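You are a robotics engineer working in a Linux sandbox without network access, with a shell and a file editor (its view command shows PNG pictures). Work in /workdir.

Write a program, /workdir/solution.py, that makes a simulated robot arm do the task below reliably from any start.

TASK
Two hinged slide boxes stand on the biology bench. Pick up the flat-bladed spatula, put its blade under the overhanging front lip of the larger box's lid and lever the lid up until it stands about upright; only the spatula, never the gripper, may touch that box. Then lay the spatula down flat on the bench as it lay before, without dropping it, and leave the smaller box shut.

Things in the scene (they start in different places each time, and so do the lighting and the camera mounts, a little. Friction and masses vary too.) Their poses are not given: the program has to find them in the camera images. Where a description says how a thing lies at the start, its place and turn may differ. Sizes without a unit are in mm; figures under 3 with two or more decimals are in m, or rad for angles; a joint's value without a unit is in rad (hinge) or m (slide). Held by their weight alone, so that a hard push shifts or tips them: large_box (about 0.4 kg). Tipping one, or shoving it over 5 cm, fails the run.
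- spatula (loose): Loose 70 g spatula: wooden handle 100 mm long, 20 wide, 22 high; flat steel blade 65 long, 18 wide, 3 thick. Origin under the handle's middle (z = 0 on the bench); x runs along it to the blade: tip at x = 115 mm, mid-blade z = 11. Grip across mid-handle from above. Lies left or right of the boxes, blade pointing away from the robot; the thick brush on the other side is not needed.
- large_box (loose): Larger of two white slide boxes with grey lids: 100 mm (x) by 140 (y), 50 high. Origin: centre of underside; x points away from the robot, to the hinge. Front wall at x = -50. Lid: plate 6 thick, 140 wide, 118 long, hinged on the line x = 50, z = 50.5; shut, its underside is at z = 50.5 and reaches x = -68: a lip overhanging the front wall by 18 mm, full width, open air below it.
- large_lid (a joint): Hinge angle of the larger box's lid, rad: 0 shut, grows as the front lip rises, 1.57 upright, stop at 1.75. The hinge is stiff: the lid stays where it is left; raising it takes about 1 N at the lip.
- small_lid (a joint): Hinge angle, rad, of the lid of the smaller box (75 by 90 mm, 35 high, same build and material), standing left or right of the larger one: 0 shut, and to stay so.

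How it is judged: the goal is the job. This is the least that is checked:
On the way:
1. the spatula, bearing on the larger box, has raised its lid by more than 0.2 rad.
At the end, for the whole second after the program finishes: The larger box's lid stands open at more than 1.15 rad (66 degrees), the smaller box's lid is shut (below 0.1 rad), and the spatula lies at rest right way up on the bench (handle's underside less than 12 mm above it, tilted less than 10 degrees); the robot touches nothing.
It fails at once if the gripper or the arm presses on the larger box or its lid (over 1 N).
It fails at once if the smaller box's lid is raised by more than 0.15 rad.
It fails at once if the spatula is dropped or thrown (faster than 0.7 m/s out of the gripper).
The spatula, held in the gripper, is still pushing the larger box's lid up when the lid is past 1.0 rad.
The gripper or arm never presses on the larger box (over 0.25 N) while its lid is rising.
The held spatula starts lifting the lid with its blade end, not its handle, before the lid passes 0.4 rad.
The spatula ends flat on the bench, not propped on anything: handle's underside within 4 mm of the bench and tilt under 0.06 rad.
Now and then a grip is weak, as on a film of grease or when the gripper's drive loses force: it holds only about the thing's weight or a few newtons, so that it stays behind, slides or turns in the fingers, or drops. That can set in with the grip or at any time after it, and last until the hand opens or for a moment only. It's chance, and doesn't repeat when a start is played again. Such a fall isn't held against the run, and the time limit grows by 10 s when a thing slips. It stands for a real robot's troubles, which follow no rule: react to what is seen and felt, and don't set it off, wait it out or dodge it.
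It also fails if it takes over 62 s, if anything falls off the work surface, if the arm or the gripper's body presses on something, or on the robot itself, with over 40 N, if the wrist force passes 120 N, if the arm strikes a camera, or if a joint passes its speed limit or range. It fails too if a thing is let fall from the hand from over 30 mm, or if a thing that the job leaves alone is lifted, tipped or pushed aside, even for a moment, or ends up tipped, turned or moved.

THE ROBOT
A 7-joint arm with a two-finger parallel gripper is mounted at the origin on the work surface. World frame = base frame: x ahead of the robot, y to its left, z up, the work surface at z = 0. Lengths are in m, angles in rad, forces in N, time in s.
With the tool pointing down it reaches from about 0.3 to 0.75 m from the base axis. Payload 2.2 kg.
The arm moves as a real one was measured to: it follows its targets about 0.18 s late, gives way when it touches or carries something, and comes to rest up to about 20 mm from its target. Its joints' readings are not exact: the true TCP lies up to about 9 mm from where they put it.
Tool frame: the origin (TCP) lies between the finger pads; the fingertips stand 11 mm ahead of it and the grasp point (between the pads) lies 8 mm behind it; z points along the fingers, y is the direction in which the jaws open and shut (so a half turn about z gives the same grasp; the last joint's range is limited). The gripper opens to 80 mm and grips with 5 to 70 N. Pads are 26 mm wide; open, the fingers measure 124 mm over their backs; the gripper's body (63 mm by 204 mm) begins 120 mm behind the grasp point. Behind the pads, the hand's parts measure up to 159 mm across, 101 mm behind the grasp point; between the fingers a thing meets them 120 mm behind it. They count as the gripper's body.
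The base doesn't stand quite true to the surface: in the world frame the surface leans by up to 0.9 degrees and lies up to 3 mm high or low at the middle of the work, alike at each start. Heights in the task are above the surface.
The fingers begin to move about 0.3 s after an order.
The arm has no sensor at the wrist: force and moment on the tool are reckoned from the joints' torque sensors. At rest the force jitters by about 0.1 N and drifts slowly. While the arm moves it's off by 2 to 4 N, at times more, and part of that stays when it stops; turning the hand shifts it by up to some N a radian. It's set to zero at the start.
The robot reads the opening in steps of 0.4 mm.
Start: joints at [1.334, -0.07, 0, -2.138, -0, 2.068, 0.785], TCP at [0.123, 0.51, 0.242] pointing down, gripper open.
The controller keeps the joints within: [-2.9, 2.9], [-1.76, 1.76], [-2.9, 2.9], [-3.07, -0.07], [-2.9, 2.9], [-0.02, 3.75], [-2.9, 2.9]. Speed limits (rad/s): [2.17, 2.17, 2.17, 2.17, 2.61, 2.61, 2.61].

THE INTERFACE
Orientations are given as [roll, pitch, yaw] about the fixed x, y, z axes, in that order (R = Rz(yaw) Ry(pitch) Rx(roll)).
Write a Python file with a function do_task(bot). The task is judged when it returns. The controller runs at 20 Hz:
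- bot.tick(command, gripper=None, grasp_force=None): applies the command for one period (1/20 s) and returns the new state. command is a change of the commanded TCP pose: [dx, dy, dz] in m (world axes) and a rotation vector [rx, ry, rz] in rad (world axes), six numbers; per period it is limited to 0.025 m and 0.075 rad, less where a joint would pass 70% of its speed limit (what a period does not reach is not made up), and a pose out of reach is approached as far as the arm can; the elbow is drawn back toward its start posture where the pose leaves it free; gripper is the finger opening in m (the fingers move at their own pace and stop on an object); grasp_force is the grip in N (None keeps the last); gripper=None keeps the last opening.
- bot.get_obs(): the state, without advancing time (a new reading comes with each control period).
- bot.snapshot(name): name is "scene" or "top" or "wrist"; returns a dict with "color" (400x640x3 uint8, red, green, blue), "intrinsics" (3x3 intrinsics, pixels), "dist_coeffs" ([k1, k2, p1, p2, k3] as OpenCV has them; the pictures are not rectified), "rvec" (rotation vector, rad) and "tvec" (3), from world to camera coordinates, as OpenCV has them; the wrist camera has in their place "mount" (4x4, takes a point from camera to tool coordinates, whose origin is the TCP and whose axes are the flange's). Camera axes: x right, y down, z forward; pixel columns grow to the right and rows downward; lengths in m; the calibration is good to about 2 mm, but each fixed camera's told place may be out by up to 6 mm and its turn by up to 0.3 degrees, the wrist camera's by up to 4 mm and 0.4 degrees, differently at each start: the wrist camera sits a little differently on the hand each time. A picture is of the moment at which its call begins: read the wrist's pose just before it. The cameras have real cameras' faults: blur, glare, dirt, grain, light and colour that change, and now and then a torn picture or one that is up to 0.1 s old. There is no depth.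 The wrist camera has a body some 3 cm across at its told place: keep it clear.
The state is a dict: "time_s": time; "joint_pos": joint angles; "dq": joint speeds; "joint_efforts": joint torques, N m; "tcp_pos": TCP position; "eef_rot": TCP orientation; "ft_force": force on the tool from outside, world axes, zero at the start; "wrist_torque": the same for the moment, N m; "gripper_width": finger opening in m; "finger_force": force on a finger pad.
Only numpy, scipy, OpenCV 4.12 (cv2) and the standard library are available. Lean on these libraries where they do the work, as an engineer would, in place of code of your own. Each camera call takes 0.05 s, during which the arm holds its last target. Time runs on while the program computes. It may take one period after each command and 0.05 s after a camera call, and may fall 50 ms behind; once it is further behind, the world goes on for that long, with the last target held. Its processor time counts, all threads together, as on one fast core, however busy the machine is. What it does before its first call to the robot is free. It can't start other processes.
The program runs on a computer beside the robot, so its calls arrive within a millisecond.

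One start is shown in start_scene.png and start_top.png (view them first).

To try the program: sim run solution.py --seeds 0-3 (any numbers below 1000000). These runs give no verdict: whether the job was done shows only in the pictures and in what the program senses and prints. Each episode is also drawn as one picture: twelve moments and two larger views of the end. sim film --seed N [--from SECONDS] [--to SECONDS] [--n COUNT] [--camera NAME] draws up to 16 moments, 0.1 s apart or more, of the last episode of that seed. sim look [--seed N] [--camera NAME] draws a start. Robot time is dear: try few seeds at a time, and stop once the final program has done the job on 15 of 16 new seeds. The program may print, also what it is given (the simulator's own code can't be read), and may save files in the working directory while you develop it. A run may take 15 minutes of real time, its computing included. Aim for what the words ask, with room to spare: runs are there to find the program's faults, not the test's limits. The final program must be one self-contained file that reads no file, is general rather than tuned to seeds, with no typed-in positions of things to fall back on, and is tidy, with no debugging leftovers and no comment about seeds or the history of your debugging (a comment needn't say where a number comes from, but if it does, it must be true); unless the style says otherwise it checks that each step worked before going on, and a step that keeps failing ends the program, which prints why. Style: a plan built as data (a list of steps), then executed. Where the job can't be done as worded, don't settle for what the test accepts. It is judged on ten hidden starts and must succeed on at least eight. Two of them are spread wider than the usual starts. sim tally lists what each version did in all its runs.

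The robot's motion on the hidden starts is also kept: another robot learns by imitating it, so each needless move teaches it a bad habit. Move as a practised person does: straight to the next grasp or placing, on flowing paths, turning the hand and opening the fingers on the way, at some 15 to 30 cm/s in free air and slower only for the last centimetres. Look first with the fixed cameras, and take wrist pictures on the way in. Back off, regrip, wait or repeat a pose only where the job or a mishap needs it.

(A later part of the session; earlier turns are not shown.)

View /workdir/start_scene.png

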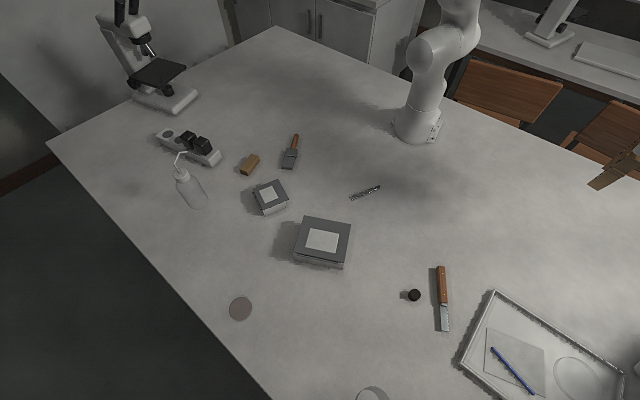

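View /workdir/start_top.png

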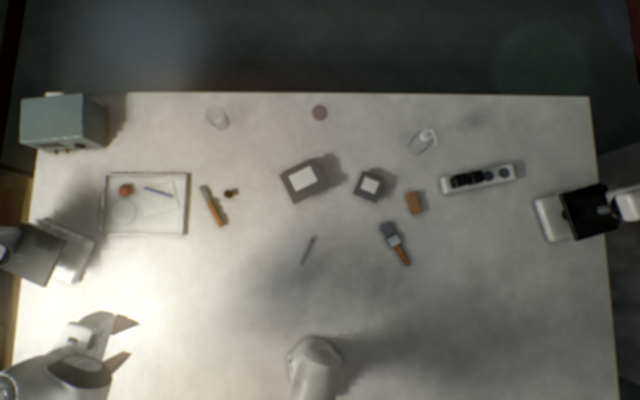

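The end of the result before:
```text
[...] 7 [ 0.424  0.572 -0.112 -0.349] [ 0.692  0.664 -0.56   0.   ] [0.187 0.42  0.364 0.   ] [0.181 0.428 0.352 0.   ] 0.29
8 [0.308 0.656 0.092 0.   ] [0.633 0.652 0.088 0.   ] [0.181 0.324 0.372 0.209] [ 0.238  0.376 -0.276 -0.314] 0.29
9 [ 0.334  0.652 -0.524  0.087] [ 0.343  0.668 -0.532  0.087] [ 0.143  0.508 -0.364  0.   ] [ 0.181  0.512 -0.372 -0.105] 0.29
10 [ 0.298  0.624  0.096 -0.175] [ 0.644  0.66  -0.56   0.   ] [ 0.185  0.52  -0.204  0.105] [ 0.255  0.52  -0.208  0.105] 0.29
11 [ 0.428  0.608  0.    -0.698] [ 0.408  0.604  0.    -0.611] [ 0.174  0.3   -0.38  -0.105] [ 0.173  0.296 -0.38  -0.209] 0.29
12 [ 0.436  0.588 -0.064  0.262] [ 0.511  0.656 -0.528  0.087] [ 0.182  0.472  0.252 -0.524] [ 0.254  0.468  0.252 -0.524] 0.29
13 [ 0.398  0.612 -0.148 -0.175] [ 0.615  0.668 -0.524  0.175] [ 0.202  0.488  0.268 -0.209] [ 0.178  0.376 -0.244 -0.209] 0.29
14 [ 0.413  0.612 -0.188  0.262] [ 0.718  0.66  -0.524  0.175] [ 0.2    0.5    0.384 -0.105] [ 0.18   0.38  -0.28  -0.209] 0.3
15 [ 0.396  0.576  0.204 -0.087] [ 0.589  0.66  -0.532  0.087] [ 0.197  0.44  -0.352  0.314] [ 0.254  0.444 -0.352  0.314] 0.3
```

```bash
cd /workdir; (sed '/^if __name__/,$d' coarse.py; cat <<'E'
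import pickle
from scipy.spatial.transform import Rotation as Rot
def do_task(bot):
    log=[];pics=[]
    S={n:bot.snapshot(n) for n in ['scene','top']}
    _,bx,by,byaw=best(lum(plan_view(S['scene'],.0565)),LB)
    _,sx,sy,syaw=best(orange(plan_view(S['scene'],.018)),HB)
    print(bx,by,byaw,sx,sy,syaw)
    o=bot.get_obs(); cmd=np.r_[o['tcp_pos'],o['eef_rot'][2]]
    def snap(tag):
        o=bot.get_obs(); pics.append((tag,o,bot.snapshot('wrist')))
    def go(g,T,hold=10,grip=None,tag=None):
        nonlocal cmd
        a=cmd.copy(); n=int(T*20)
        for i in range(n+hold):
            s=min(1,(i+1)/n); s=s**3*(10-15*s+6*s*s); c=a+(np.array(g)-a)*s; d=c-cmd; cmd=c
            o=bot.tick([*d[:3],0,0,d[3]],gripper=grip,grasp_force=40); log.append((cmd.copy(),o))
        snap(tag); print(tag,np.round(o['tcp_pos']-cmd[:3],4),np.round(o['eef_rot'],3),o['ft_force'].round(1),o['gripper_width'],o['finger_force'])
        return o
    snap('start')
    go([sx,sy,.16,syaw],3,grip=.05,tag='high')
    go([sx,sy,.08,syaw],.8,tag='mid')
    o=go([sx,sy,.04,syaw],.6,tag='low')
    e=o['tcp_pos']-cmd[:3]
    go([sx-e[0],sy-e[1],.02-e[2],syaw],.6,tag='at')
    go(cmd,.1,hold=25,grip=0.0,tag='closed'); home=cmd.copy()
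    go([sx,sy,.12,syaw],1,tag='lifted')
    f=lambda d,z:[bx-d*np.cos(byaw),by-d*np.sin(byaw),z,byaw]
    go(f(.15,.14),1.5,tag='over')
    go(f(.19,.09),.8,tag='front')
    go(f(.195,.045),.8,tag='frontlow')
    pickle.dump((S,log,pics),open('data/x%d.pkl'%int(S['scene']['tvec'][0]*1e6),'wb'))
E
) > explore.py; sim run explore.py --seeds 0-2
cat > show.py <<'E'
import pickle,sys,cv2,numpy as np
S,log,pics=pickle.load(open(sys.argv[1],'rb'))
ims=[p[2]['color'] for p in pics[1:10]]
cv2.imwrite(sys.argv[2],np.vstack([np.hstack(ims[i*3:i*3+3]) for i in range(3)])[...,::-1])
E
python3 show.py data/x363701.pkl pics/a.png; python3 show.py data/x337331.pkl pics/b.png;python3 show.py data/x382235.pkl pics/c.png
```

View /workdir/pics/a.png

View /workdir/pics/b.png

View /workdir/pics/c.png

```text
seed 0: ran (16.45 s, 0.1 s of it while the program computed)
  peaks (forces smoothed over 0.04 s; joint_speed as a share of its limit): {'wrist_N': 1.77, 'joint_speed': 0.48}
  printed:
    0.6680000000000004 0.1800000000000006 0.2617993877991494 0.3920000000000002 -0.18799999999999972 0.5235987755982988
    high [-0.0066  0.0044  0.0002] [-3.139  0.004  0.512] [ 2.5 -1.7 -0.8] 0.050116 0.0
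    mid [-0.0042  0.0009 -0.0008] [-3.14   0.018  0.512] [ 2.9 -2.2 -0.5] 0.050116 0.0
    low [-0.0046  0.0019 -0.0005] [-3.138  0.017  0.513] [ 3.9 -2.2 -0.2] 0.050116 0.0
    at [-0.0073  0.004   0.0013] [-3.139  0.012  0.513] [ 3.  -2.2 -0.1] 0.050116 0.0
    closed [-0.0065  0.0045  0.0012] [-3.136  0.007  0.51 ] [ 3.4 -2.3  0.4] 0.017578 24.541608095169067
    lifted [ 0.0026  0.0033 -0.0036] [-3.139 -0.015  0.523] [ 3.2 -3.2 -0.7] 0.016829999999999998 39.99883532524109
    over [-0.0039  0.0008 -0.0037] [-3.13  -0.01   0.274] [ 3.1 -2.8 -1. ] 0.016829999999999998 39.998751282691956
    front [-0.0021  0.0001 -0.0025] [-3.136  0.016  0.274] [ 3.  -3.4 -0.6] 0.016829999999999998 39.9987356364727
    frontlow [-0.0033  0.0005 -0.0019] [-3.132  0.015  0.273] [ 4.  -3.3 -0.9] 0.016829999999999998 39.99881252646446
seed 1: ran (16.35 s)
  peaks (forces smoothed over 0.04 s; joint_speed as a share of its limit): {'wrist_N': 13.97, 'joint_speed': 0.47}
  printed:
    0.6600000000000004 -0.02799999999999958 0.2617993877991494 0.5280000000000002 -0.2839999999999998 -0.20943951023931956
    high [-0.0143  0.0262 -0.0017] [ 3.135 -0.009 -0.214] [-5.3  1.9 -0.1] 0.050116 0.0
    mid [-0.0157  0.0255 -0.003 ] [ 3.134  0.017 -0.218] [-5.5  0.6  1.4] 0.050116 0.0
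    low [-0.0149  0.0273  0.0002] [-3.137  0.012 -0.218] [-6.5  1.3  3.2] 0.050116 1.1459715491946554
    at [-0.0156  0.0287  0.0195] [ 3.142 -0.01  -0.225] [-7.1  2.8 10.4] 0.050116 5.16192689538002
    closed [-0.0143  0.023   0.0194] [ 3.139 -0.012 -0.212] [-8.3  0.8 13.6] 0.000374 6.304903935233597
    lifted [-0.0078  0.0241 -0.0007] [-3.131 -0.006 -0.196] [-4.3  0.3  0.2] 0.000374 0.0
    over [-0.0094  0.0276 -0.0013] [-3.129  0.011  0.24 ] [-3.3 -1.1  0.1] 0.000374 0.0
    front [-0.0109  0.0274 -0.0021] [-3.129  0.015  0.241] [-2.8  0.6  0.7] 0.000374 0.0
    frontlow [-0.015   0.028   0.0025] [-3.131  0.009  0.239] [-3.4  0.9  0.7] 0.000374 0.0
seed 2: ran (16.4 s, 0.05 s of it while the program computed)
  peaks (forces smoothed over 0.04 s; joint_speed as a share of its limit): {'wrist_N': 2.11, 'joint_speed': 0.65}
  printed:
    0.6200000000000003 0.11600000000000055 -0.3490658503988659 0.4160000000000002 -0.20799999999999974 0.20943951023931956
    high [-0.0071  0.0042  0.0002] [3.141 0.007 0.198] [-0.5 -1.6  0.8] 0.050116 0.0
    mid [-0.0045  0.0007 -0.0021] [3.137 0.021 0.198] [-0.1 -1.1  0.8] 0.050116 0.0
    low [-0.0043  0.0017 -0.001 ] [3.14  0.018 0.198] [-1.2 -0.8  1.3] 0.050116 0.04301132750697434
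    at [-0.0073  0.0035  0.001 ] [3.14  0.014 0.198] [-2.  -1.3  1.3] 0.050116 0.08789751213043928
    closed [-0.0062  0.0046  0.0008] [-3.136  0.008  0.195] [-2.2 -2.   1.4] 0.017578 39.90557938814163
    lifted [ 0.0025  0.0032 -0.004 ] [-3.135 -0.013  0.211] [-1.3 -1.7 -2.9] 0.017578 39.89934951066971
    over [-0.0046  0.0001 -0.0037] [-3.127  0.    -0.336] [-1.5 -1.1 -0.9] 0.017578 39.89931285381317
    front [-0.0038  0.0007 -0.0016] [ 3.141  0.022 -0.339] [-1.8 -0.8 -0.5] 0.017578 39.89921897649765
    frontlow [-0.0042 -0.     -0.0021] [ 3.139  0.021 -0.337] [-1.5 -0.6 -0.5] 0.017578 39.89928424358368
seed 0 drawn, picture: /workdir/pics/film_21_0.png
seed 1 drawn, picture: /workdir/pics/film_21_1.png
seed 2 drawn, picture: /workdir/pics/film_21_2.png
3 run
```

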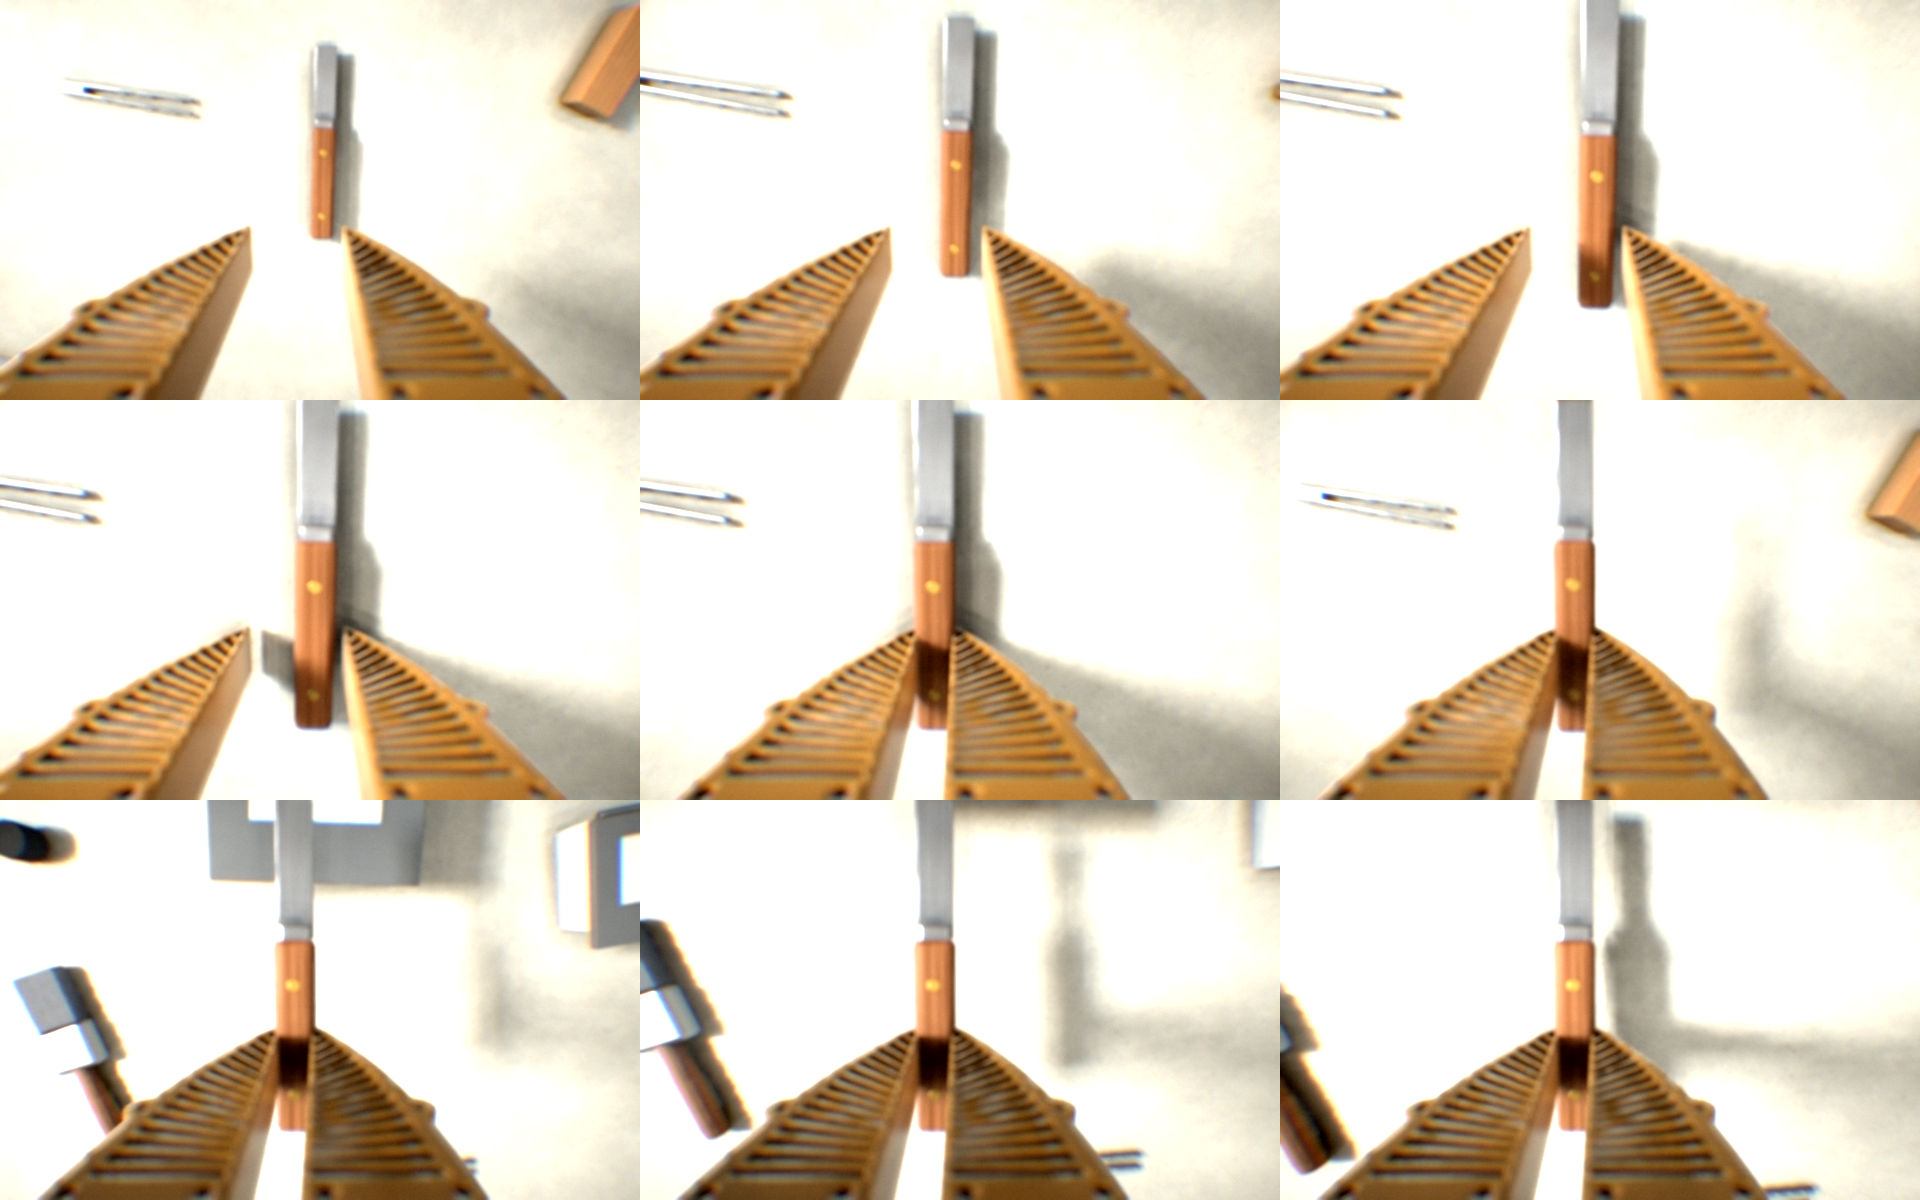

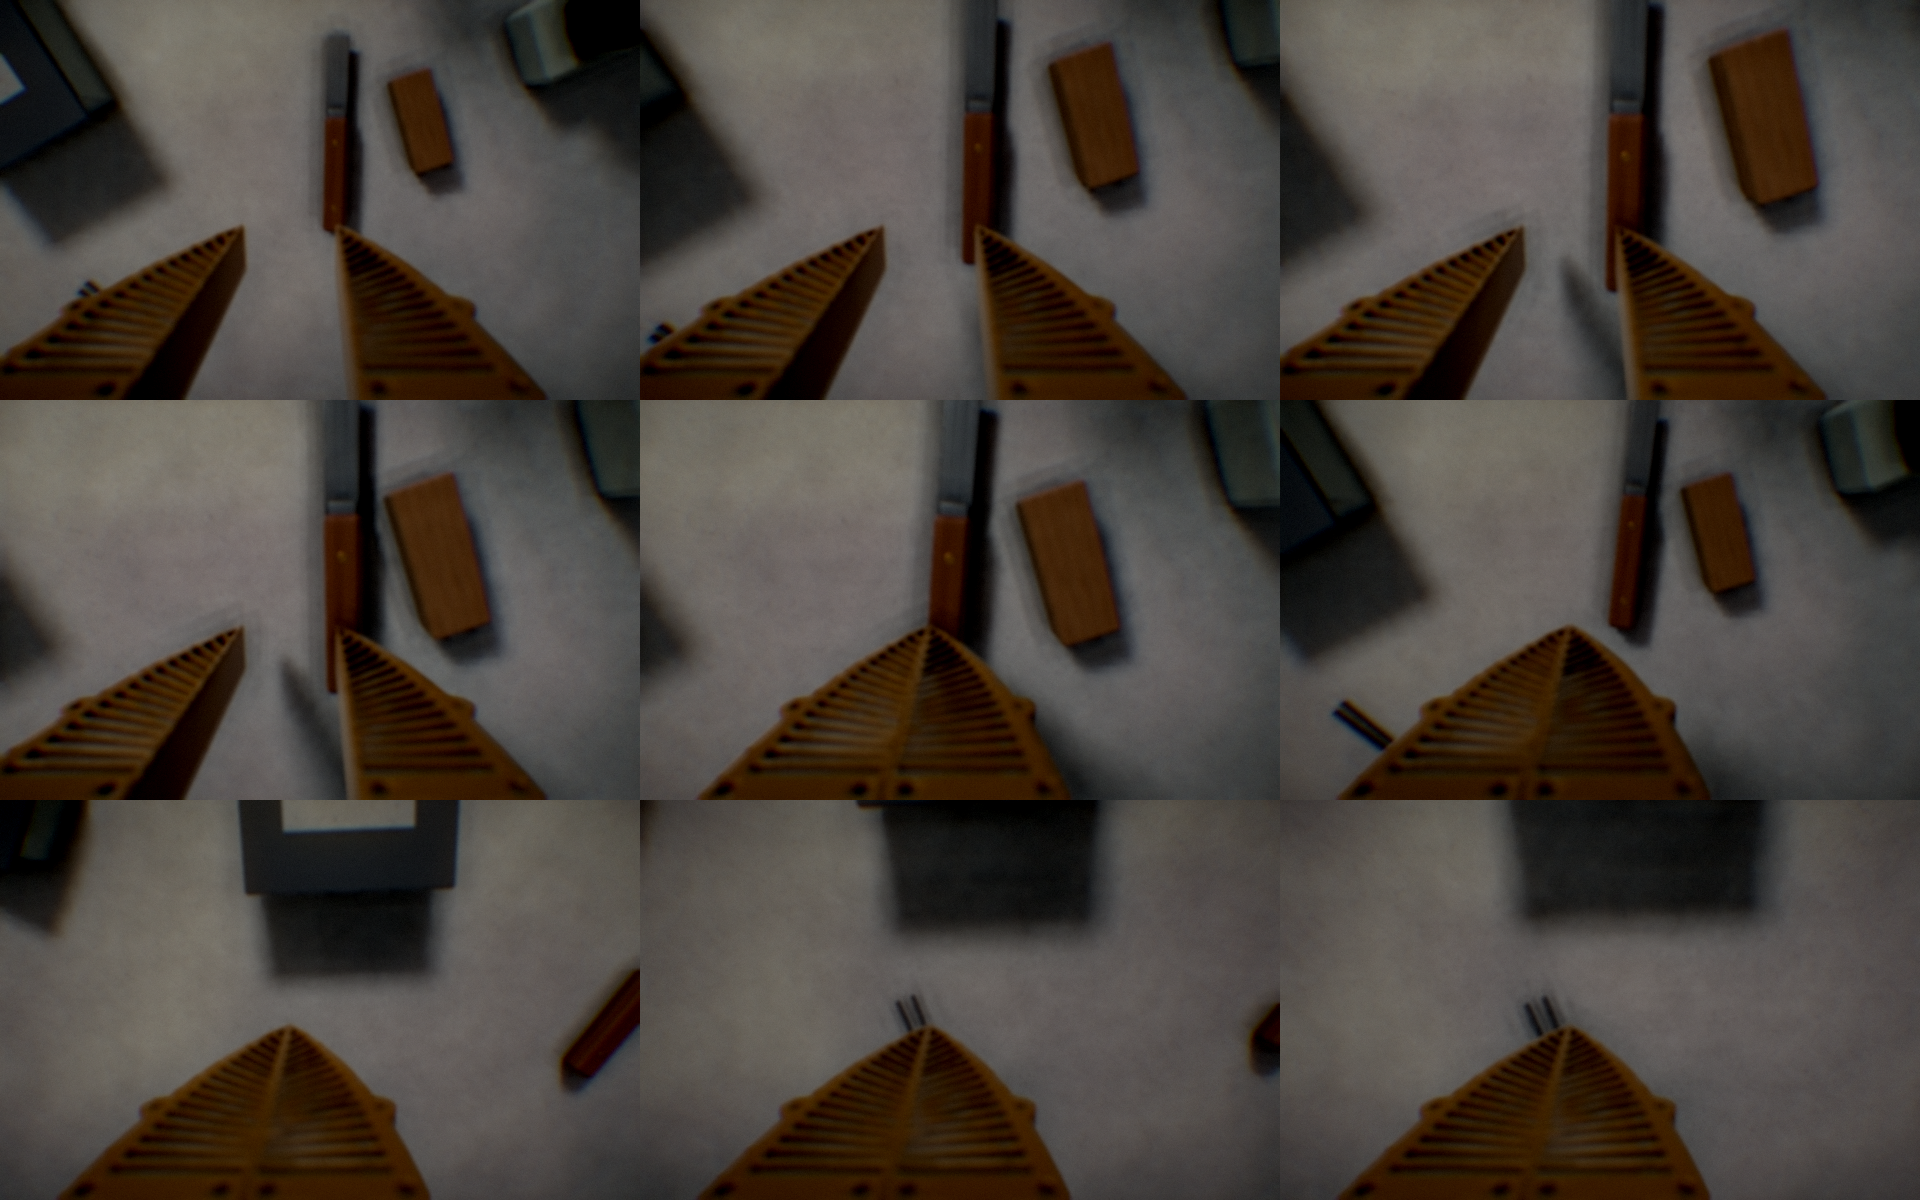

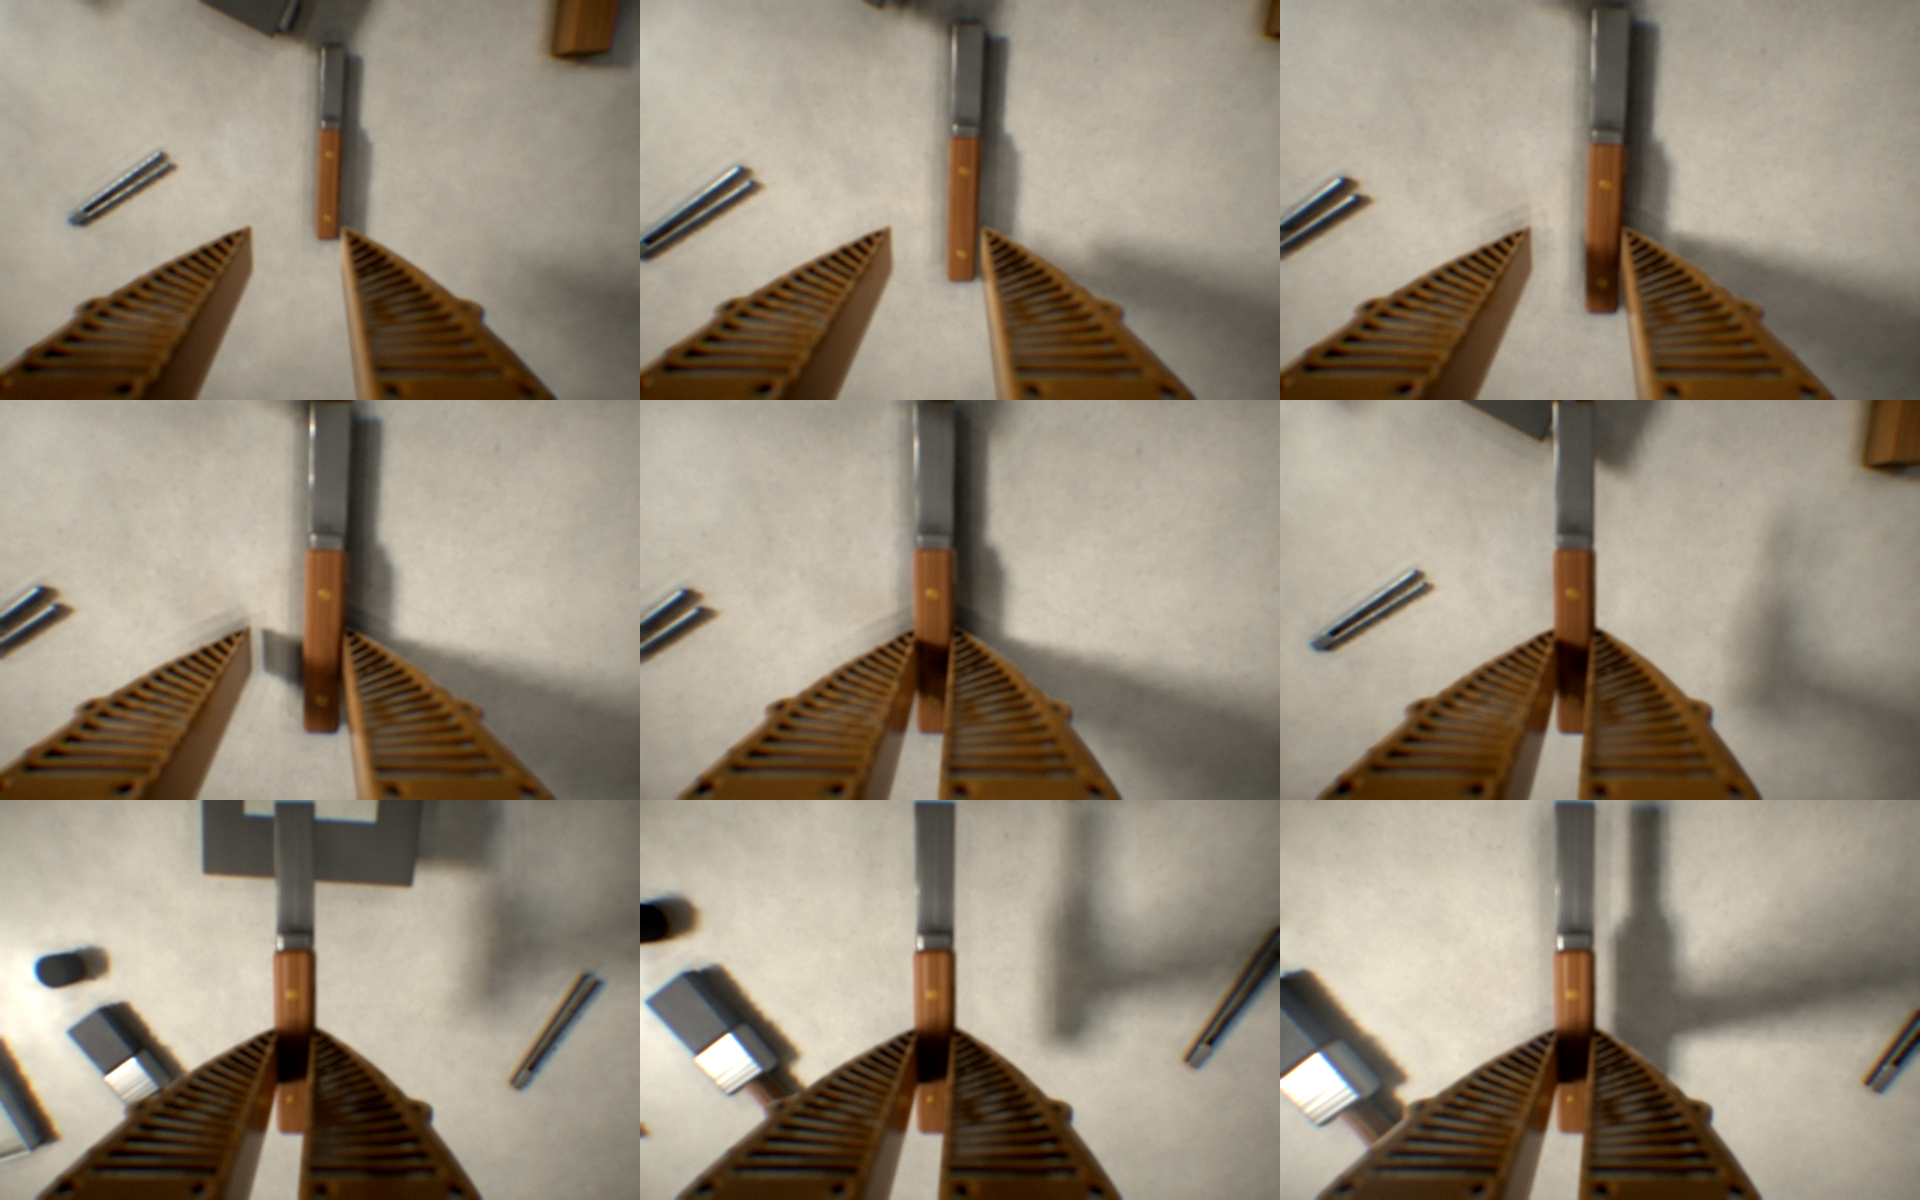

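```bash
cd /workdir; python3 -c "import matplotlib" ; python3 - <<'E'
import pickle,numpy as np
np.set_printoptions(precision=1,suppress=True,linewidth=200)
S,log,pics=pickle.load(open('data/x382235.pkl','rb'))
C=np.array([c for c,o in log]);P=np.array([o['tcp_pos'] for c,o in log])
for i in range(0,len(log),2):
    c,o=log[i]; ref=.5*(C[max(i-3,0)]+C[max(i-3,0)])
    print('%.2f'%o['time_s'],c[:3]*1e3,(P[i]-ref[:3])*1e3,np.array([(o['eef_rot'][0]%(2*np.pi))-np.pi,o['eef_rot'][1],o['eef_rot'][2]-ref[3]])*1e3,o['ft_force'],'%.1f %.1f'%(o['gripper_width']*1e3,o['finger_force']))
E
```

View /workdir/pics/film_21_2.png

```text
0.25 [123.1 510.  240.1] [-0.  0.  0.] [-0.   3.8  0. ] [-0.  -0.2  0. ] 80.4 0.0
0.35 [123.4 509.2 240. ] [-0.  0.  0.] [0.  3.8 0. ] [ 0.  -0.2 -0. ] 80.4 0.0
0.45 [124.6 506.4 239.7] [-0.1  0.3  0. ] [-0.   3.8  0.4] [ 0. -0. -0.] 80.4 0.0
0.55 [126.9 500.5 239. ] [-0.6  1.7  0. ] [0.  4.2 2.6] [-0.3 -0.1  0.5] 78.2 0.0
0.65 [130.9 490.9 238. ] [-1.3  4.3 -0.9] [0.2 7.3 6.5] [0.3 1.  0.4] 69.6 0.0
0.75 [136.5 477.  236.4] [-1.7  7.7 -2.9] [ 0.6 13.8 11.4] [ 0.   0.6 -0. ] 59.8 0.0
0.85 [144.  458.7 234.4] [-1.7 10.6 -4.5] [ 1.3 21.5 16.5] [-1.3  1.1  0.1] 51.6 0.0
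0.95 [153.4 435.7 231.8] [-1.3 13.5 -4.9] [ 2.7 26.6 21.2] [-0.8  1.4  0.4] 50.1 0.0
1.05 [164.6 408.2 228.7] [-0.9 16.2 -4.2] [ 5.4 29.8 25.2] [0.  0.6 0.6] 50.1 0.0
1.15 [177.5 376.6 225.2] [-0.4 18.3 -3. ] [ 8.3 32.6 28.1] [-0.8  0.4  0.4] 50.1 0.0
1.25 [192.  341.2 221.3] [ 0.9 19.5 -1.7] [ 7.7 35.4 30.3] [0.  1.5 0.3] 50.1 0.0
1.35 [207.7 302.5 216.9] [ 2.6 19.8 -0.4] [ 5.6 38.3 32. ] [-0.6  0.7  0. ] 50.1 0.0
1.45 [224.6 261.1 212.3] [ 4.6 19.7  0.6] [ 2.8 38.6 30.9] [-0.3  0.1 -0.1] 50.1 0.0
1.55 [242.3 217.9 207.5] [ 6.9 19.4  1.2] [-0.6 35.4 24.2] [-0.5 -0.2 -0.2] 50.1 0.0
1.65 [260.4 173.4 202.5] [ 8.8 18.8  1.5] [-4.6 29.2 11.6] [-0.6 -0.   0.3] 50.1 0.0
1.75 [278.7 128.6 197.5] [ 9.2 17.2  1.4] [-6.7 24.3  4.9] [-0.5 -1.5 -0.8] 50.1 0.0
1.85 [296.8  84.1 192.6] [ 8.4 14.9  1.4] [-6.5 19.7  3.2] [-0.6 -0.3 -0.6] 50.1 0.0
1.95 [314.5  40.9 187.8] [ 6.2 12.6  1.7] [-5.1 14.5  3.4] [-0.6 -0.  -1. ] 50.1 0.0
2.05 [331.3  -0.5 183.2] [ 1.7 10.5  2.2] [-2.2 14.3  4.2] [-0.6 -2.5  0.1] 50.1 0.0
2.15 [347.1 -39.1 178.8] [-4.6 11.3  2.3] [3.9 6.7 5.8] [-1.  -1.2  0.4] 50.1 0.0
2.25 [361.6 -74.6 174.9] [-10.4  15.    2.8] [12.7 -9.5  7. ] [-2.6 -0.4  0.2] 50.1 0.0
2.35 [ 374.5 -106.2  171.4] [-13.7  18.9   4. ] [ 21.3 -23.8   6.6] [-1.2 -1.  -0.1] 50.1 0.0
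2.45 [ 385.7 -133.7  168.3] [-14.5  19.3   5. ] [ 19.8 -29.8   7.4] [-1.4 -0.5 -0.7] 50.1 0.0
2.55 [ 395.  -156.6  165.7] [-14.3  17.5   5. ] [ 13.4 -28.1   7.9] [-1.9 -0.9 -0.4] 50.1 0.0
2.65 [ 402.5 -175.   163.7] [-13.6  16.5   4.3] [ 12.7 -24.2   6.1] [-1.  -1.2  0.1] 50.1 0.0
2.75 [ 408.2 -188.9  162.1] [-12.5  15.3   3.4] [ 12.1 -18.9   3.6] [-0.4 -0.1  0.2] 50.1 0.0
2.85 [ 412.1 -198.5  161.1] [-11.2  13.6   2.4] [ 10.1 -12.8   1. ] [-2.  -1.2 -0.8] 50.1 0.0
2.95 [ 414.5 -204.3  160.4] [-9.9 11.5  1.4] [ 7.4 -7.  -1.6] [-1.2 -0.9 -0.9] 50.1 0.0
3.05 [ 415.7 -207.2  160.1] [-8.9  8.7  0.3] [ 5.4 -2.  -4.7] [-1.5 -2.  -0.2] 50.1 0.0
3.15 [ 416. -208.  160.] [-8.3  6.2 -0.5] [ 3.4  2.2 -7.6] [-0.4 -1.3  0.2] 50.1 0.0
3.25 [ 416. -208.  160.] [-7.8  4.6 -0.9] [ 1.7  5.4 -9.8] [-0.8 -1.4  0.4] 50.1 0.0
3.35 [ 416. -208.  160.] [-7.3  4.  -0.9] [  0.7   7.1 -11.1] [-0.5 -1.3  0.7] 50.1 0.0
3.45 [ 416. -208.  160.] [-7.2  4.2 -0.7] [  0.2   7.7 -11.6] [-0.7 -1.1  0.5] 50.1 0.0
3.55 [ 416. -208.  160.] [-7.1  4.3 -0.3] [ -0.1   7.5 -11.7] [-0.5 -1.6  0.7] 50.1 0.0
3.65 [ 416. -208.  160.] [-7.1  4.2  0. ] [ -0.4   7.3 -11.9] [-0.4 -1.6  0.8] 50.1 0.0
3.80 [ 416.  -208.   159.8] [-7.2  4.   0.3] [ -0.7   7.7 -12. ] [-0.5 -1.5  1. ] 50.1 0.0
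3.90 [ 416.  -208.   156.1] [-7.3  3.9  0.2] [ -1.    8.3 -12.1] [-0.6 -1.5  1.1] 50.1 0.0
4.00 [ 416.  -208.   145.6] [-6.9  3.8  1. ] [ -1.2   7.6 -12.2] [-0.5 -1.3  1.5] 50.1 0.0
4.10 [ 416.  -208.   129.3] [-5.3  3.1  5.3] [ -1.8   5.1 -12.4] [-0.2 -1.7  2.2] 50.1 0.0
4.20 [ 416.  -208.   110.7] [-3.   2.4 10.9] [ -2.4   1.  -12.4] [-2.  -0.9  3. ] 50.1 0.0
4.30 [ 416.  -208.    94.4] [-1.7  2.3 14. ] [ -2.4  -1.4 -12.1] [-0.2 -1.5  1.5] 50.1 0.0
4.40 [ 416.  -208.    83.9] [-1.7  2.5 13.3] [ -2.3   0.6 -11.7] [ 0.7 -0.7  1.4] 50.1 0.0
4.50 [ 416.  -208.    80.2] [-2.6  2.4  9.4] [ -3.    6.9 -11.2] [-1.7  0.2 -0.1] 50.1 0.0
4.60 [ 416. -208.   80.] [-3.4  1.9  3.9] [ -4.2  15.2 -10.8] [-0.5 -1.2  0.3] 50.1 0.0
4.70 [ 416. -208.   80.] [-4.1  1.5 -0.9] [ -5.1  20.9 -10.6] [-0.6 -1.9  0.3] 50.1 0.0
4.80 [ 416. -208.   80.] [-4.3  1.4 -2. ] [ -5.   22.  -10.8] [ 0.1 -1.3  1.3] 50.1 0.0
4.90 [ 416. -208.   80.] [-4.3  1.  -2. ] [ -5.1  21.4 -11.4] [-0.1 -1.3  0.7] 50.1 0.0
5.00 [ 416. -208.   80.] [-4.5  0.7 -2. ] [ -4.9  21.2 -11.8] [-0.1 -1.1  0.7] 50.1 0.0
5.15 [ 416.  -208.    79.8] [-4.5  0.7 -2.1] [ -4.6  21.  -12. ] [-0.1 -1.2  0.7] 50.1 0.0
5.25 [ 416.  -208.    75.9] [-4.4  0.8 -2.1] [ -4.4  20.9 -11.9] [-0.2 -1.2  0.8] 50.1 0.0
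5.35 [ 416.  -208.    66.1] [-3.9  0.9 -0.7] [ -4.5  19.4 -11.7] [-0.9 -1.1  1.2] 50.1 0.0
5.45 [ 416.  -208.    53.9] [-2.6  1.1  4.9] [ -4.2  14.  -11.8] [-1.3 -0.9  1.6] 50.1 0.0
5.55 [ 416.  -208.    44.1] [-1.7  1.3 10.3] [ -4.    8.4 -11.7] [-1.5 -1.4  1.8] 50.1 0.0
5.65 [ 416.  -208.    40.2] [-1.9  1.6 11.4] [ -3.8   7.5 -11.4] [-1.1 -1.   1.1] 50.1 0.0
5.75 [ 416. -208.   40.] [-2.8  1.5  7.6] [ -4.   12.  -10.8] [-1.2 -1.9  0.3] 50.1 0.0
5.85 [ 416. -208.   40.] [-4.   1.6  1.9] [ -4.1  17.5 -10.2] [-1.3 -1.6  0.8] 50.1 0.0
5.95 [ 416. -208.   40.] [-4.5  1.8 -0.7] [-3.5 19.7 -9.7] [-1.6 -0.9  1. ] 50.1 0.2
6.05 [ 416. -208.   40.] [-4.3  1.8 -0.8] [ -3.1  18.6 -10.2] [-1.7 -0.9  1.4] 50.1 0.0
6.15 [ 416. -208.   40.] [-4.3  1.7 -0.9] [ -2.3  17.9 -11. ] [-1.4 -0.7  1.2] 50.1 0.0
6.30 [ 416.  -208.    39.9] [-4.2  1.8 -1.1] [ -1.2  17.  -11.7] [-1.  -1.3  1.2] 50.1 0.1
6.40 [ 416.4 -208.2   38. ] [-4.2  1.8 -1.1] [ -0.8  16.4 -12. ] [-1.2 -1.4  1.3] 50.1 0.1
6.50 [ 417.5 -208.6   33.4] [-4.1  1.9 -0.5] [ -0.5  15.5 -12.2] [-1.7 -1.6  0.9] 50.1 0.1
6.60 [ 418.8 -209.1   27.6] [-4.3  2.1  2.5] [ -1.   13.7 -12.1] [-2.  -1.4  1.1] 50.1 0.0
6.70 [ 419.9 -209.5   23. ] [-4.8  2.4  5.9] [ -2.9  12.  -11.5] [-1.3 -1.4  0.9] 50.1 0.0
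6.80 [ 420.3 -209.7   21.1] [-5.6  2.8  6.9] [ -4.2  11.7 -11.1] [-0.2 -1.5  0.5] 50.1 0.0
6.90 [ 420.3 -209.7   21. ] [-6.8  3.3  5.1] [ -4.3  13.4 -10.6] [-0.9 -1.   0.5] 50.1 0.0
7.00 [ 420.3 -209.7   21. ] [-7.3  3.4  2.2] [ -4.3  14.9 -10.3] [-1.1 -1.4  1.1] 50.1 0.1
7.10 [ 420.3 -209.7   21. ] [-7.5  3.4  1.1] [ -3.8  14.9 -10.7] [-1.5 -1.7  1.1] 50.1 0.1
7.20 [ 420.3 -209.7   21. ] [-7.4  3.4  1.1] [ -3.1  14.3 -11.3] [-1.8 -1.5  1.3] 50.1 0.1
7.30 [ 420.3 -209.7   21. ] [-7.4  3.4  1. ] [ -2.4  13.8 -11.7] [-1.9 -1.5  1.4] 50.1 0.1
7.45 [ 420.3 -209.7   21. ] [-7.3  3.5  1. ] [ -1.3  13.  -12.2] [-1.9 -1.3  1.2] 50.1 0.1
7.55 [ 420.3 -209.7   21. ] [-7.2  3.6  0.9] [ -0.8  12.6 -12.4] [-2.2 -1.4  1.3] 50.1 0.1
7.65 [ 420.3 -209.7   21. ] [-7.1  3.8  0.9] [ -0.2  12.3 -12.5] [-2.2 -1.5  1.1] 50.1 0.1
7.75 [ 420.3 -209.7   21. ] [-7.   3.9  0.9] [  0.3  11.8 -12.6] [-1.9 -1.6  0.8] 47.9 0.1
7.85 [ 420.3 -209.7   21. ] [-6.8  4.   0.9] [  0.9  11.2 -12.7] [-2.  -1.3  0.5] 39.3 0.1
7.95 [ 420.3 -209.7   21. ] [-6.7  4.3  0.9] [  1.5  10.8 -12.7] [-2.1 -1.7  0.6] 29.2 0.1
8.05 [ 420.3 -209.7   21. ] [-6.7  4.5  0.8] [  2.2  10.5 -12.7] [-2.  -1.7  0.4] 19.4 5.8
8.15 [ 420.3 -209.7   21. ] [-6.5  4.6  0.8] [  2.6  10.  -12.9] [-2.1 -1.6  1.4] 17.6 39.9
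8.25 [ 420.3 -209.7   21. ] [-6.5  4.5  0.8] [  3.1   9.6 -13.3] [-2.5 -1.4  2. ] 17.6 39.9
8.35 [ 420.3 -209.7   21. ] [-6.5  4.5  0.8] [  3.6   9.2 -13.6] [-2.4 -1.5  1.9] 17.6 39.9
8.45 [ 420.3 -209.7   21. ] [-6.4  4.6  0.8] [  4.1   8.8 -14. ] [-2.2 -1.6  1.7] 17.6 39.9
8.55 [ 420.3 -209.7   21. ] [-6.3  4.6  0.8] [  4.5   8.4 -14.3] [-2.3 -1.8  1.6] 17.6 39.9
8.65 [ 420.3 -209.7   21. ] [-6.3  4.6  0.8] [  4.9   8.1 -14.5] [-2.2 -1.9  1.7] 17.6 39.9
8.75 [ 420.3 -209.7   21. ] [-6.2  4.6  0.8] [  5.3   7.7 -14.8] [-2.2 -2.   1.4] 17.6 39.9
8.90 [ 420.3 -209.6   21.8] [-6.1  4.7  0.8] [  5.9   7.2 -15. ] [-2.  -2.   1.5] 17.6 39.9
9.00 [ 420.1 -209.6   26.7] [-6.   4.8  0.8] [  6.1   6.9 -15.1] [-1.9 -1.9  1.1] 17.6 39.9
9.10 [ 419.6 -209.4   37.1] [-5.4  4.8 -1.6] [  6.1   6.2 -14.8] [-1.8 -1.4 -0.4] 17.6 39.9
9.20 [ 418.9 -209.1   52.4] [-3.4  4.3 -7.8] [  4.4   3.2 -14. ] [-2.2 -1.9 -2. ] 17.6 39.9
9.30 [ 418.2 -208.8   70.5] [ -1.    3.6 -15.2] [  3.5   1.6 -11. ] [-1.7 -1.8 -3. ] 17.6 39.9
9.40 [ 417.4 -208.5   88.6] [  0.7   3.  -19.9] [ 5.8  2.4 -7.2] [-1.7 -1.3 -3. ] 17.6 39.9
9.50 [ 416.7 -208.3  103.9] [  2.3   2.6 -20.4] [ 8.   1.3 -3.9] [-1.4 -1.9 -2.1] 17.6 39.9
9.60 [ 416.2 -208.1  114.3] [  3.4   2.3 -17.4] [ 8.9 -2.3 -1.6] [-1.1 -1.1 -1.6] 17.6 39.9
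9.70 [ 416.  -208.   119.2] [  3.5   2.4 -12.8] [ 8.5 -7.  -0. ] [-1.2 -1.2 -0.7] 17.6 39.9
9.80 [ 416. -208.  120.] [ 3.   2.8 -8.2] [  7.4 -11.3   0.9] [-2.  -1.2 -0.9] 17.6 39.9
9.90 [ 416. -208.  120.] [ 2.8  3.  -4.7] [  6.4 -13.9   1.2] [-1.4 -1.5 -2.3] 17.6 39.9
10.00 [ 416. -208.  120.] [ 2.7  3.  -3.9] [  6.2 -14.2   1.4] [-1.6 -1.6 -3.3] 17.6 39.9
10.10 [ 416. -208.  120.] [ 2.5  3.1 -4. ] [  6.5 -13.5   1.5] [-1.4 -1.5 -2.8] 17.6 39.9
10.20 [ 416. -208.  120.] [ 2.5  3.2 -4. ] [  6.5 -13.3   1.6] [-1.3 -1.7 -2.9] 17.6 39.9
10.30 [ 416. -208.  120.] [ 2.5  3.2 -4. ] [  6.4 -13.2   1.7] [-1.3 -1.7 -2.9] 17.6 39.9
10.45 [ 416.2 -207.   120.1] [ 2.4  3.1 -4. ] [  6.3 -13.1   1.7] [-1.3 -1.7 -3. ] 17.6 39.9
10.55 [ 417.2 -200.8  120.4] [ 2.5  3.2 -4. ] [  6.2 -13.    2.2] [-1.4 -2.  -2.8] 17.6 39.9
10.65 [ 419.7 -186.3  121.2] [ 2.5  1.6 -4.2] [  6.5 -12.2   7.7] [-1.1 -2.4 -2.3] 17.6 39.9
10.75 [ 423.7 -162.3  122.4] [ 2.8 -2.7 -4.9] [  7.3 -10.   11.4] [-1.3 -3.8 -1.4] 17.6 39.9
10.85 [ 429.2 -129.2  124.2] [ 3.8 -8.8 -6.5] [ 8.1 -6.3 14.4] [-2.4 -4.8 -1.1] 17.6 39.9
10.95 [436.  -88.9 126.3] [  5.1 -13.6  -8.2] [ 8.  -2.  19.5] [-1.1 -4.3 -1.9] 17.6 39.9
11.05 [443.6 -43.7 128.8] [  6.6 -15.7  -9. ] [ 5.1  1.6 27.4] [-1.1 -2.4 -1.1] 17.6 39.9
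11.15 [451.5   3.  131.2] [  7.6 -15.5  -8.5] [ 0.   2.7 36. ] [-1.2 -1.7 -1.6] 17.6 39.9
11.25 [459.   48.2 133.7] [  6.4 -13.2  -8.1] [-3.  -0.6 42.6] [-1.8 -1.9 -0.5] 17.6 39.9
11.35 [465.8  88.5 135.8] [  2.  -11.1  -8.2] [-6.1 -5.  47.5] [-1.6 -0.7 -2.3] 17.6 39.9
11.45 [471.4 121.6 137.6] [ -3.5 -10.   -5.8] [ -8.2 -11.5  48.9] [-2.4 -1.2 -1.1] 17.6 39.9
11.55 [475.4 145.6 138.8] [-7.5 -8.3 -2.3] [ -5.1 -17.3  46.6] [-2.7 -0.6 -0.5] 17.6 39.9
11.65 [477.8 160.1 139.6] [-9.7 -5.6  0.2] [  2.1 -18.2  41.6] [-1.7 -1.3 -0.8] 17.6 39.9
11.75 [478.9 166.3 139.9] [-10.   -2.5   0.8] [  9.3 -14.5  35.1] [-1.  -0.1  0.1] 17.6 39.9
11.85 [479.  167.3 140. ] [-8.8 -0.2 -0.2] [12.8 -9.7 28.7] [-1.3 -0.6 -0.7] 17.6 39.9
11.95 [479.  167.3 140. ] [-7.2  1.9 -1.9] [14.5 -5.1 22.7] [-1.8 -1.1 -0.1] 17.6 39.9
12.05 [479.  167.3 140. ] [-5.9  2.2 -3.2] [15.1 -1.7 17.9] [-1.4 -1.6 -0.5] 17.6 39.9
12.15 [479.  167.3 140. ] [-5.   0.9 -3.8] [15.1 -0.1 14.6] [-1.8 -0.9 -0.9] 17.6 39.9
12.25 [479.  167.3 140. ] [-4.7  0.1 -3.8] [15.   0.3 12.7] [-1.7 -1.  -1. ] 17.6 39.9
12.35 [479.  167.3 140. ] [-4.6  0.1 -3.7] [15.   0.3 12.6] [-1.5 -1.1 -0.9] 17.6 39.9
12.50 [478.4 167.5 139.2] [-4.8  0.5 -3.6] [15.1  0.3 13.6] [-1.5 -1.3 -1.1] 17.6 39.9
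12.60 [475.2 168.7 134.8] [-4.7  0.7 -3.5] [15.1  0.3 13.8] [-1.6 -1.5 -1.2] 17.6 39.9
12.70 [468.7 171.1 126.2] [-3.5  0.7 -1.7] [14.7  1.4 13.5] [-1.6 -2.3 -0.2] 17.6 39.9
12.80 [460.3 174.1 115. ] [-1.   0.8  2. ] [11.8  6.8 13. ] [-1.  -1.7 -0. ] 17.6 39.9
12.90 [451.8 177.2 103.8] [0.3 0.6 5.2] [ 6.6 15.  12.4] [-1.  -1.6  0. ] 17.6 39.9
13.00 [445.3 179.6  95.2] [1.2 1.  6. ] [ 4.3 18.2 12.3] [-1.2 -1.3 -0.3] 17.6 39.9
13.10 [442.1 180.8  90.8] [0.4 1.6 4.4] [ 2.5 20.2 12.7] [-1.3 -1.6 -0.4] 17.6 39.9
13.20 [441.5 181.   90. ] [-1.9  2.1  1.7] [ 0.7 22.3 13.4] [-2.9 -1.  -1.3] 17.6 39.9
13.30 [441.5 181.   90. ] [-4.1  2.3 -0.8] [-0.6 23.7 13.7] [-2.1 -0.7 -0.6] 17.6 39.9
13.40 [441.5 181.   90. ] [-4.8  2.  -1.6] [-1.  23.8 13.4] [-1.8 -1.4 -0.1] 17.6 39.9
13.50 [441.5 181.   90. ] [-4.3  1.4 -1.6] [-0.7 23.  11.9] [-2.1 -1.1 -0. ] 17.6 39.9
13.60 [441.5 181.   90. ] [-3.9  0.9 -1.6] [-0.7 22.6 10.8] [-2.2 -1.  -0.3] 17.6 39.9
13.70 [441.5 181.   90. ] [-3.8  0.7 -1.6] [-0.8 22.4 10.4] [-1.8 -0.8 -0.5] 17.6 39.9
13.85 [441.4 181.   89.3] [-3.9  0.8 -1.7] [-1.1 22.2 10.8] [-1.7 -0.9 -0.6] 17.6 39.9
13.95 [441.  181.2  85.3] [-3.8  0.8 -1.5] [-1.1 21.9 10.9] [-1.7 -0.8 -0.8] 17.6 39.9
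14.05 [440.2 181.5  77.6] [-3.4  0.9  0.3] [-0.3 20.8 11.1] [-1.5 -0.7 -0.5] 17.6 39.9
14.15 [439.1 181.8  67.5] [-2.8  0.8  3.8] [ 1.1 18.2 11.7] [-1.  -0.9  0.6] 17.6 39.9
14.25 [438.1 182.2  57.4] [-2.5  0.5  6.5] [ 1.9 15.7 11.8] [-1.1 -1.2  0.2] 17.6 39.9
14.35 [437.2 182.5  49.7] [-2.8  0.3  7.3] [ 1.7 14.9 11.9] [-1.9 -1.2 -0.1] 17.6 39.9
14.45 [436.8 182.7  45.7] [-3.3  0.2  5.7] [ 0.9 16.3 11.8] [-1.9 -1.1 -0.6] 17.6 39.9
14.55 [436.8 182.7  45. ] [-3.9  0.2  2.7] [-0.3 19.  11.8] [-2.  -0.8 -0.8] 17.6 39.9
14.65 [436.8 182.7  45. ] [-4.3  0.3 -0.5] [-1.2 21.5 11.7] [-0.9 -0.6 -0.4] 17.6 39.9
14.75 [436.8 182.7  45. ] [-4.5  0.1 -2.1] [-2.  22.2 11.5] [-1.1 -0.9 -1. ] 17.6 39.9
14.85 [436.8 182.7  45. ] [-4.3  0.  -2.1] [-2.2 21.6 11.6] [-1.4 -0.9 -0.6] 17.6 39.9
14.95 [436.8 182.7  45. ] [-4.2  0.  -2.1] [-2.5 21.  11.9] [-1.4 -0.8 -0.7] 17.6 39.9
15.05 [436.8 182.7  45. ] [-4.2 -0.  -2.1] [-2.9 20.6 12.1] [-1.5 -0.6 -0.5] 17.6 39.9
Traceback (most recent call last):
  File "<string>", line 1, in <module>
    import matplotlib
ModuleNotFoundError: No module named 'matplotlib'
```

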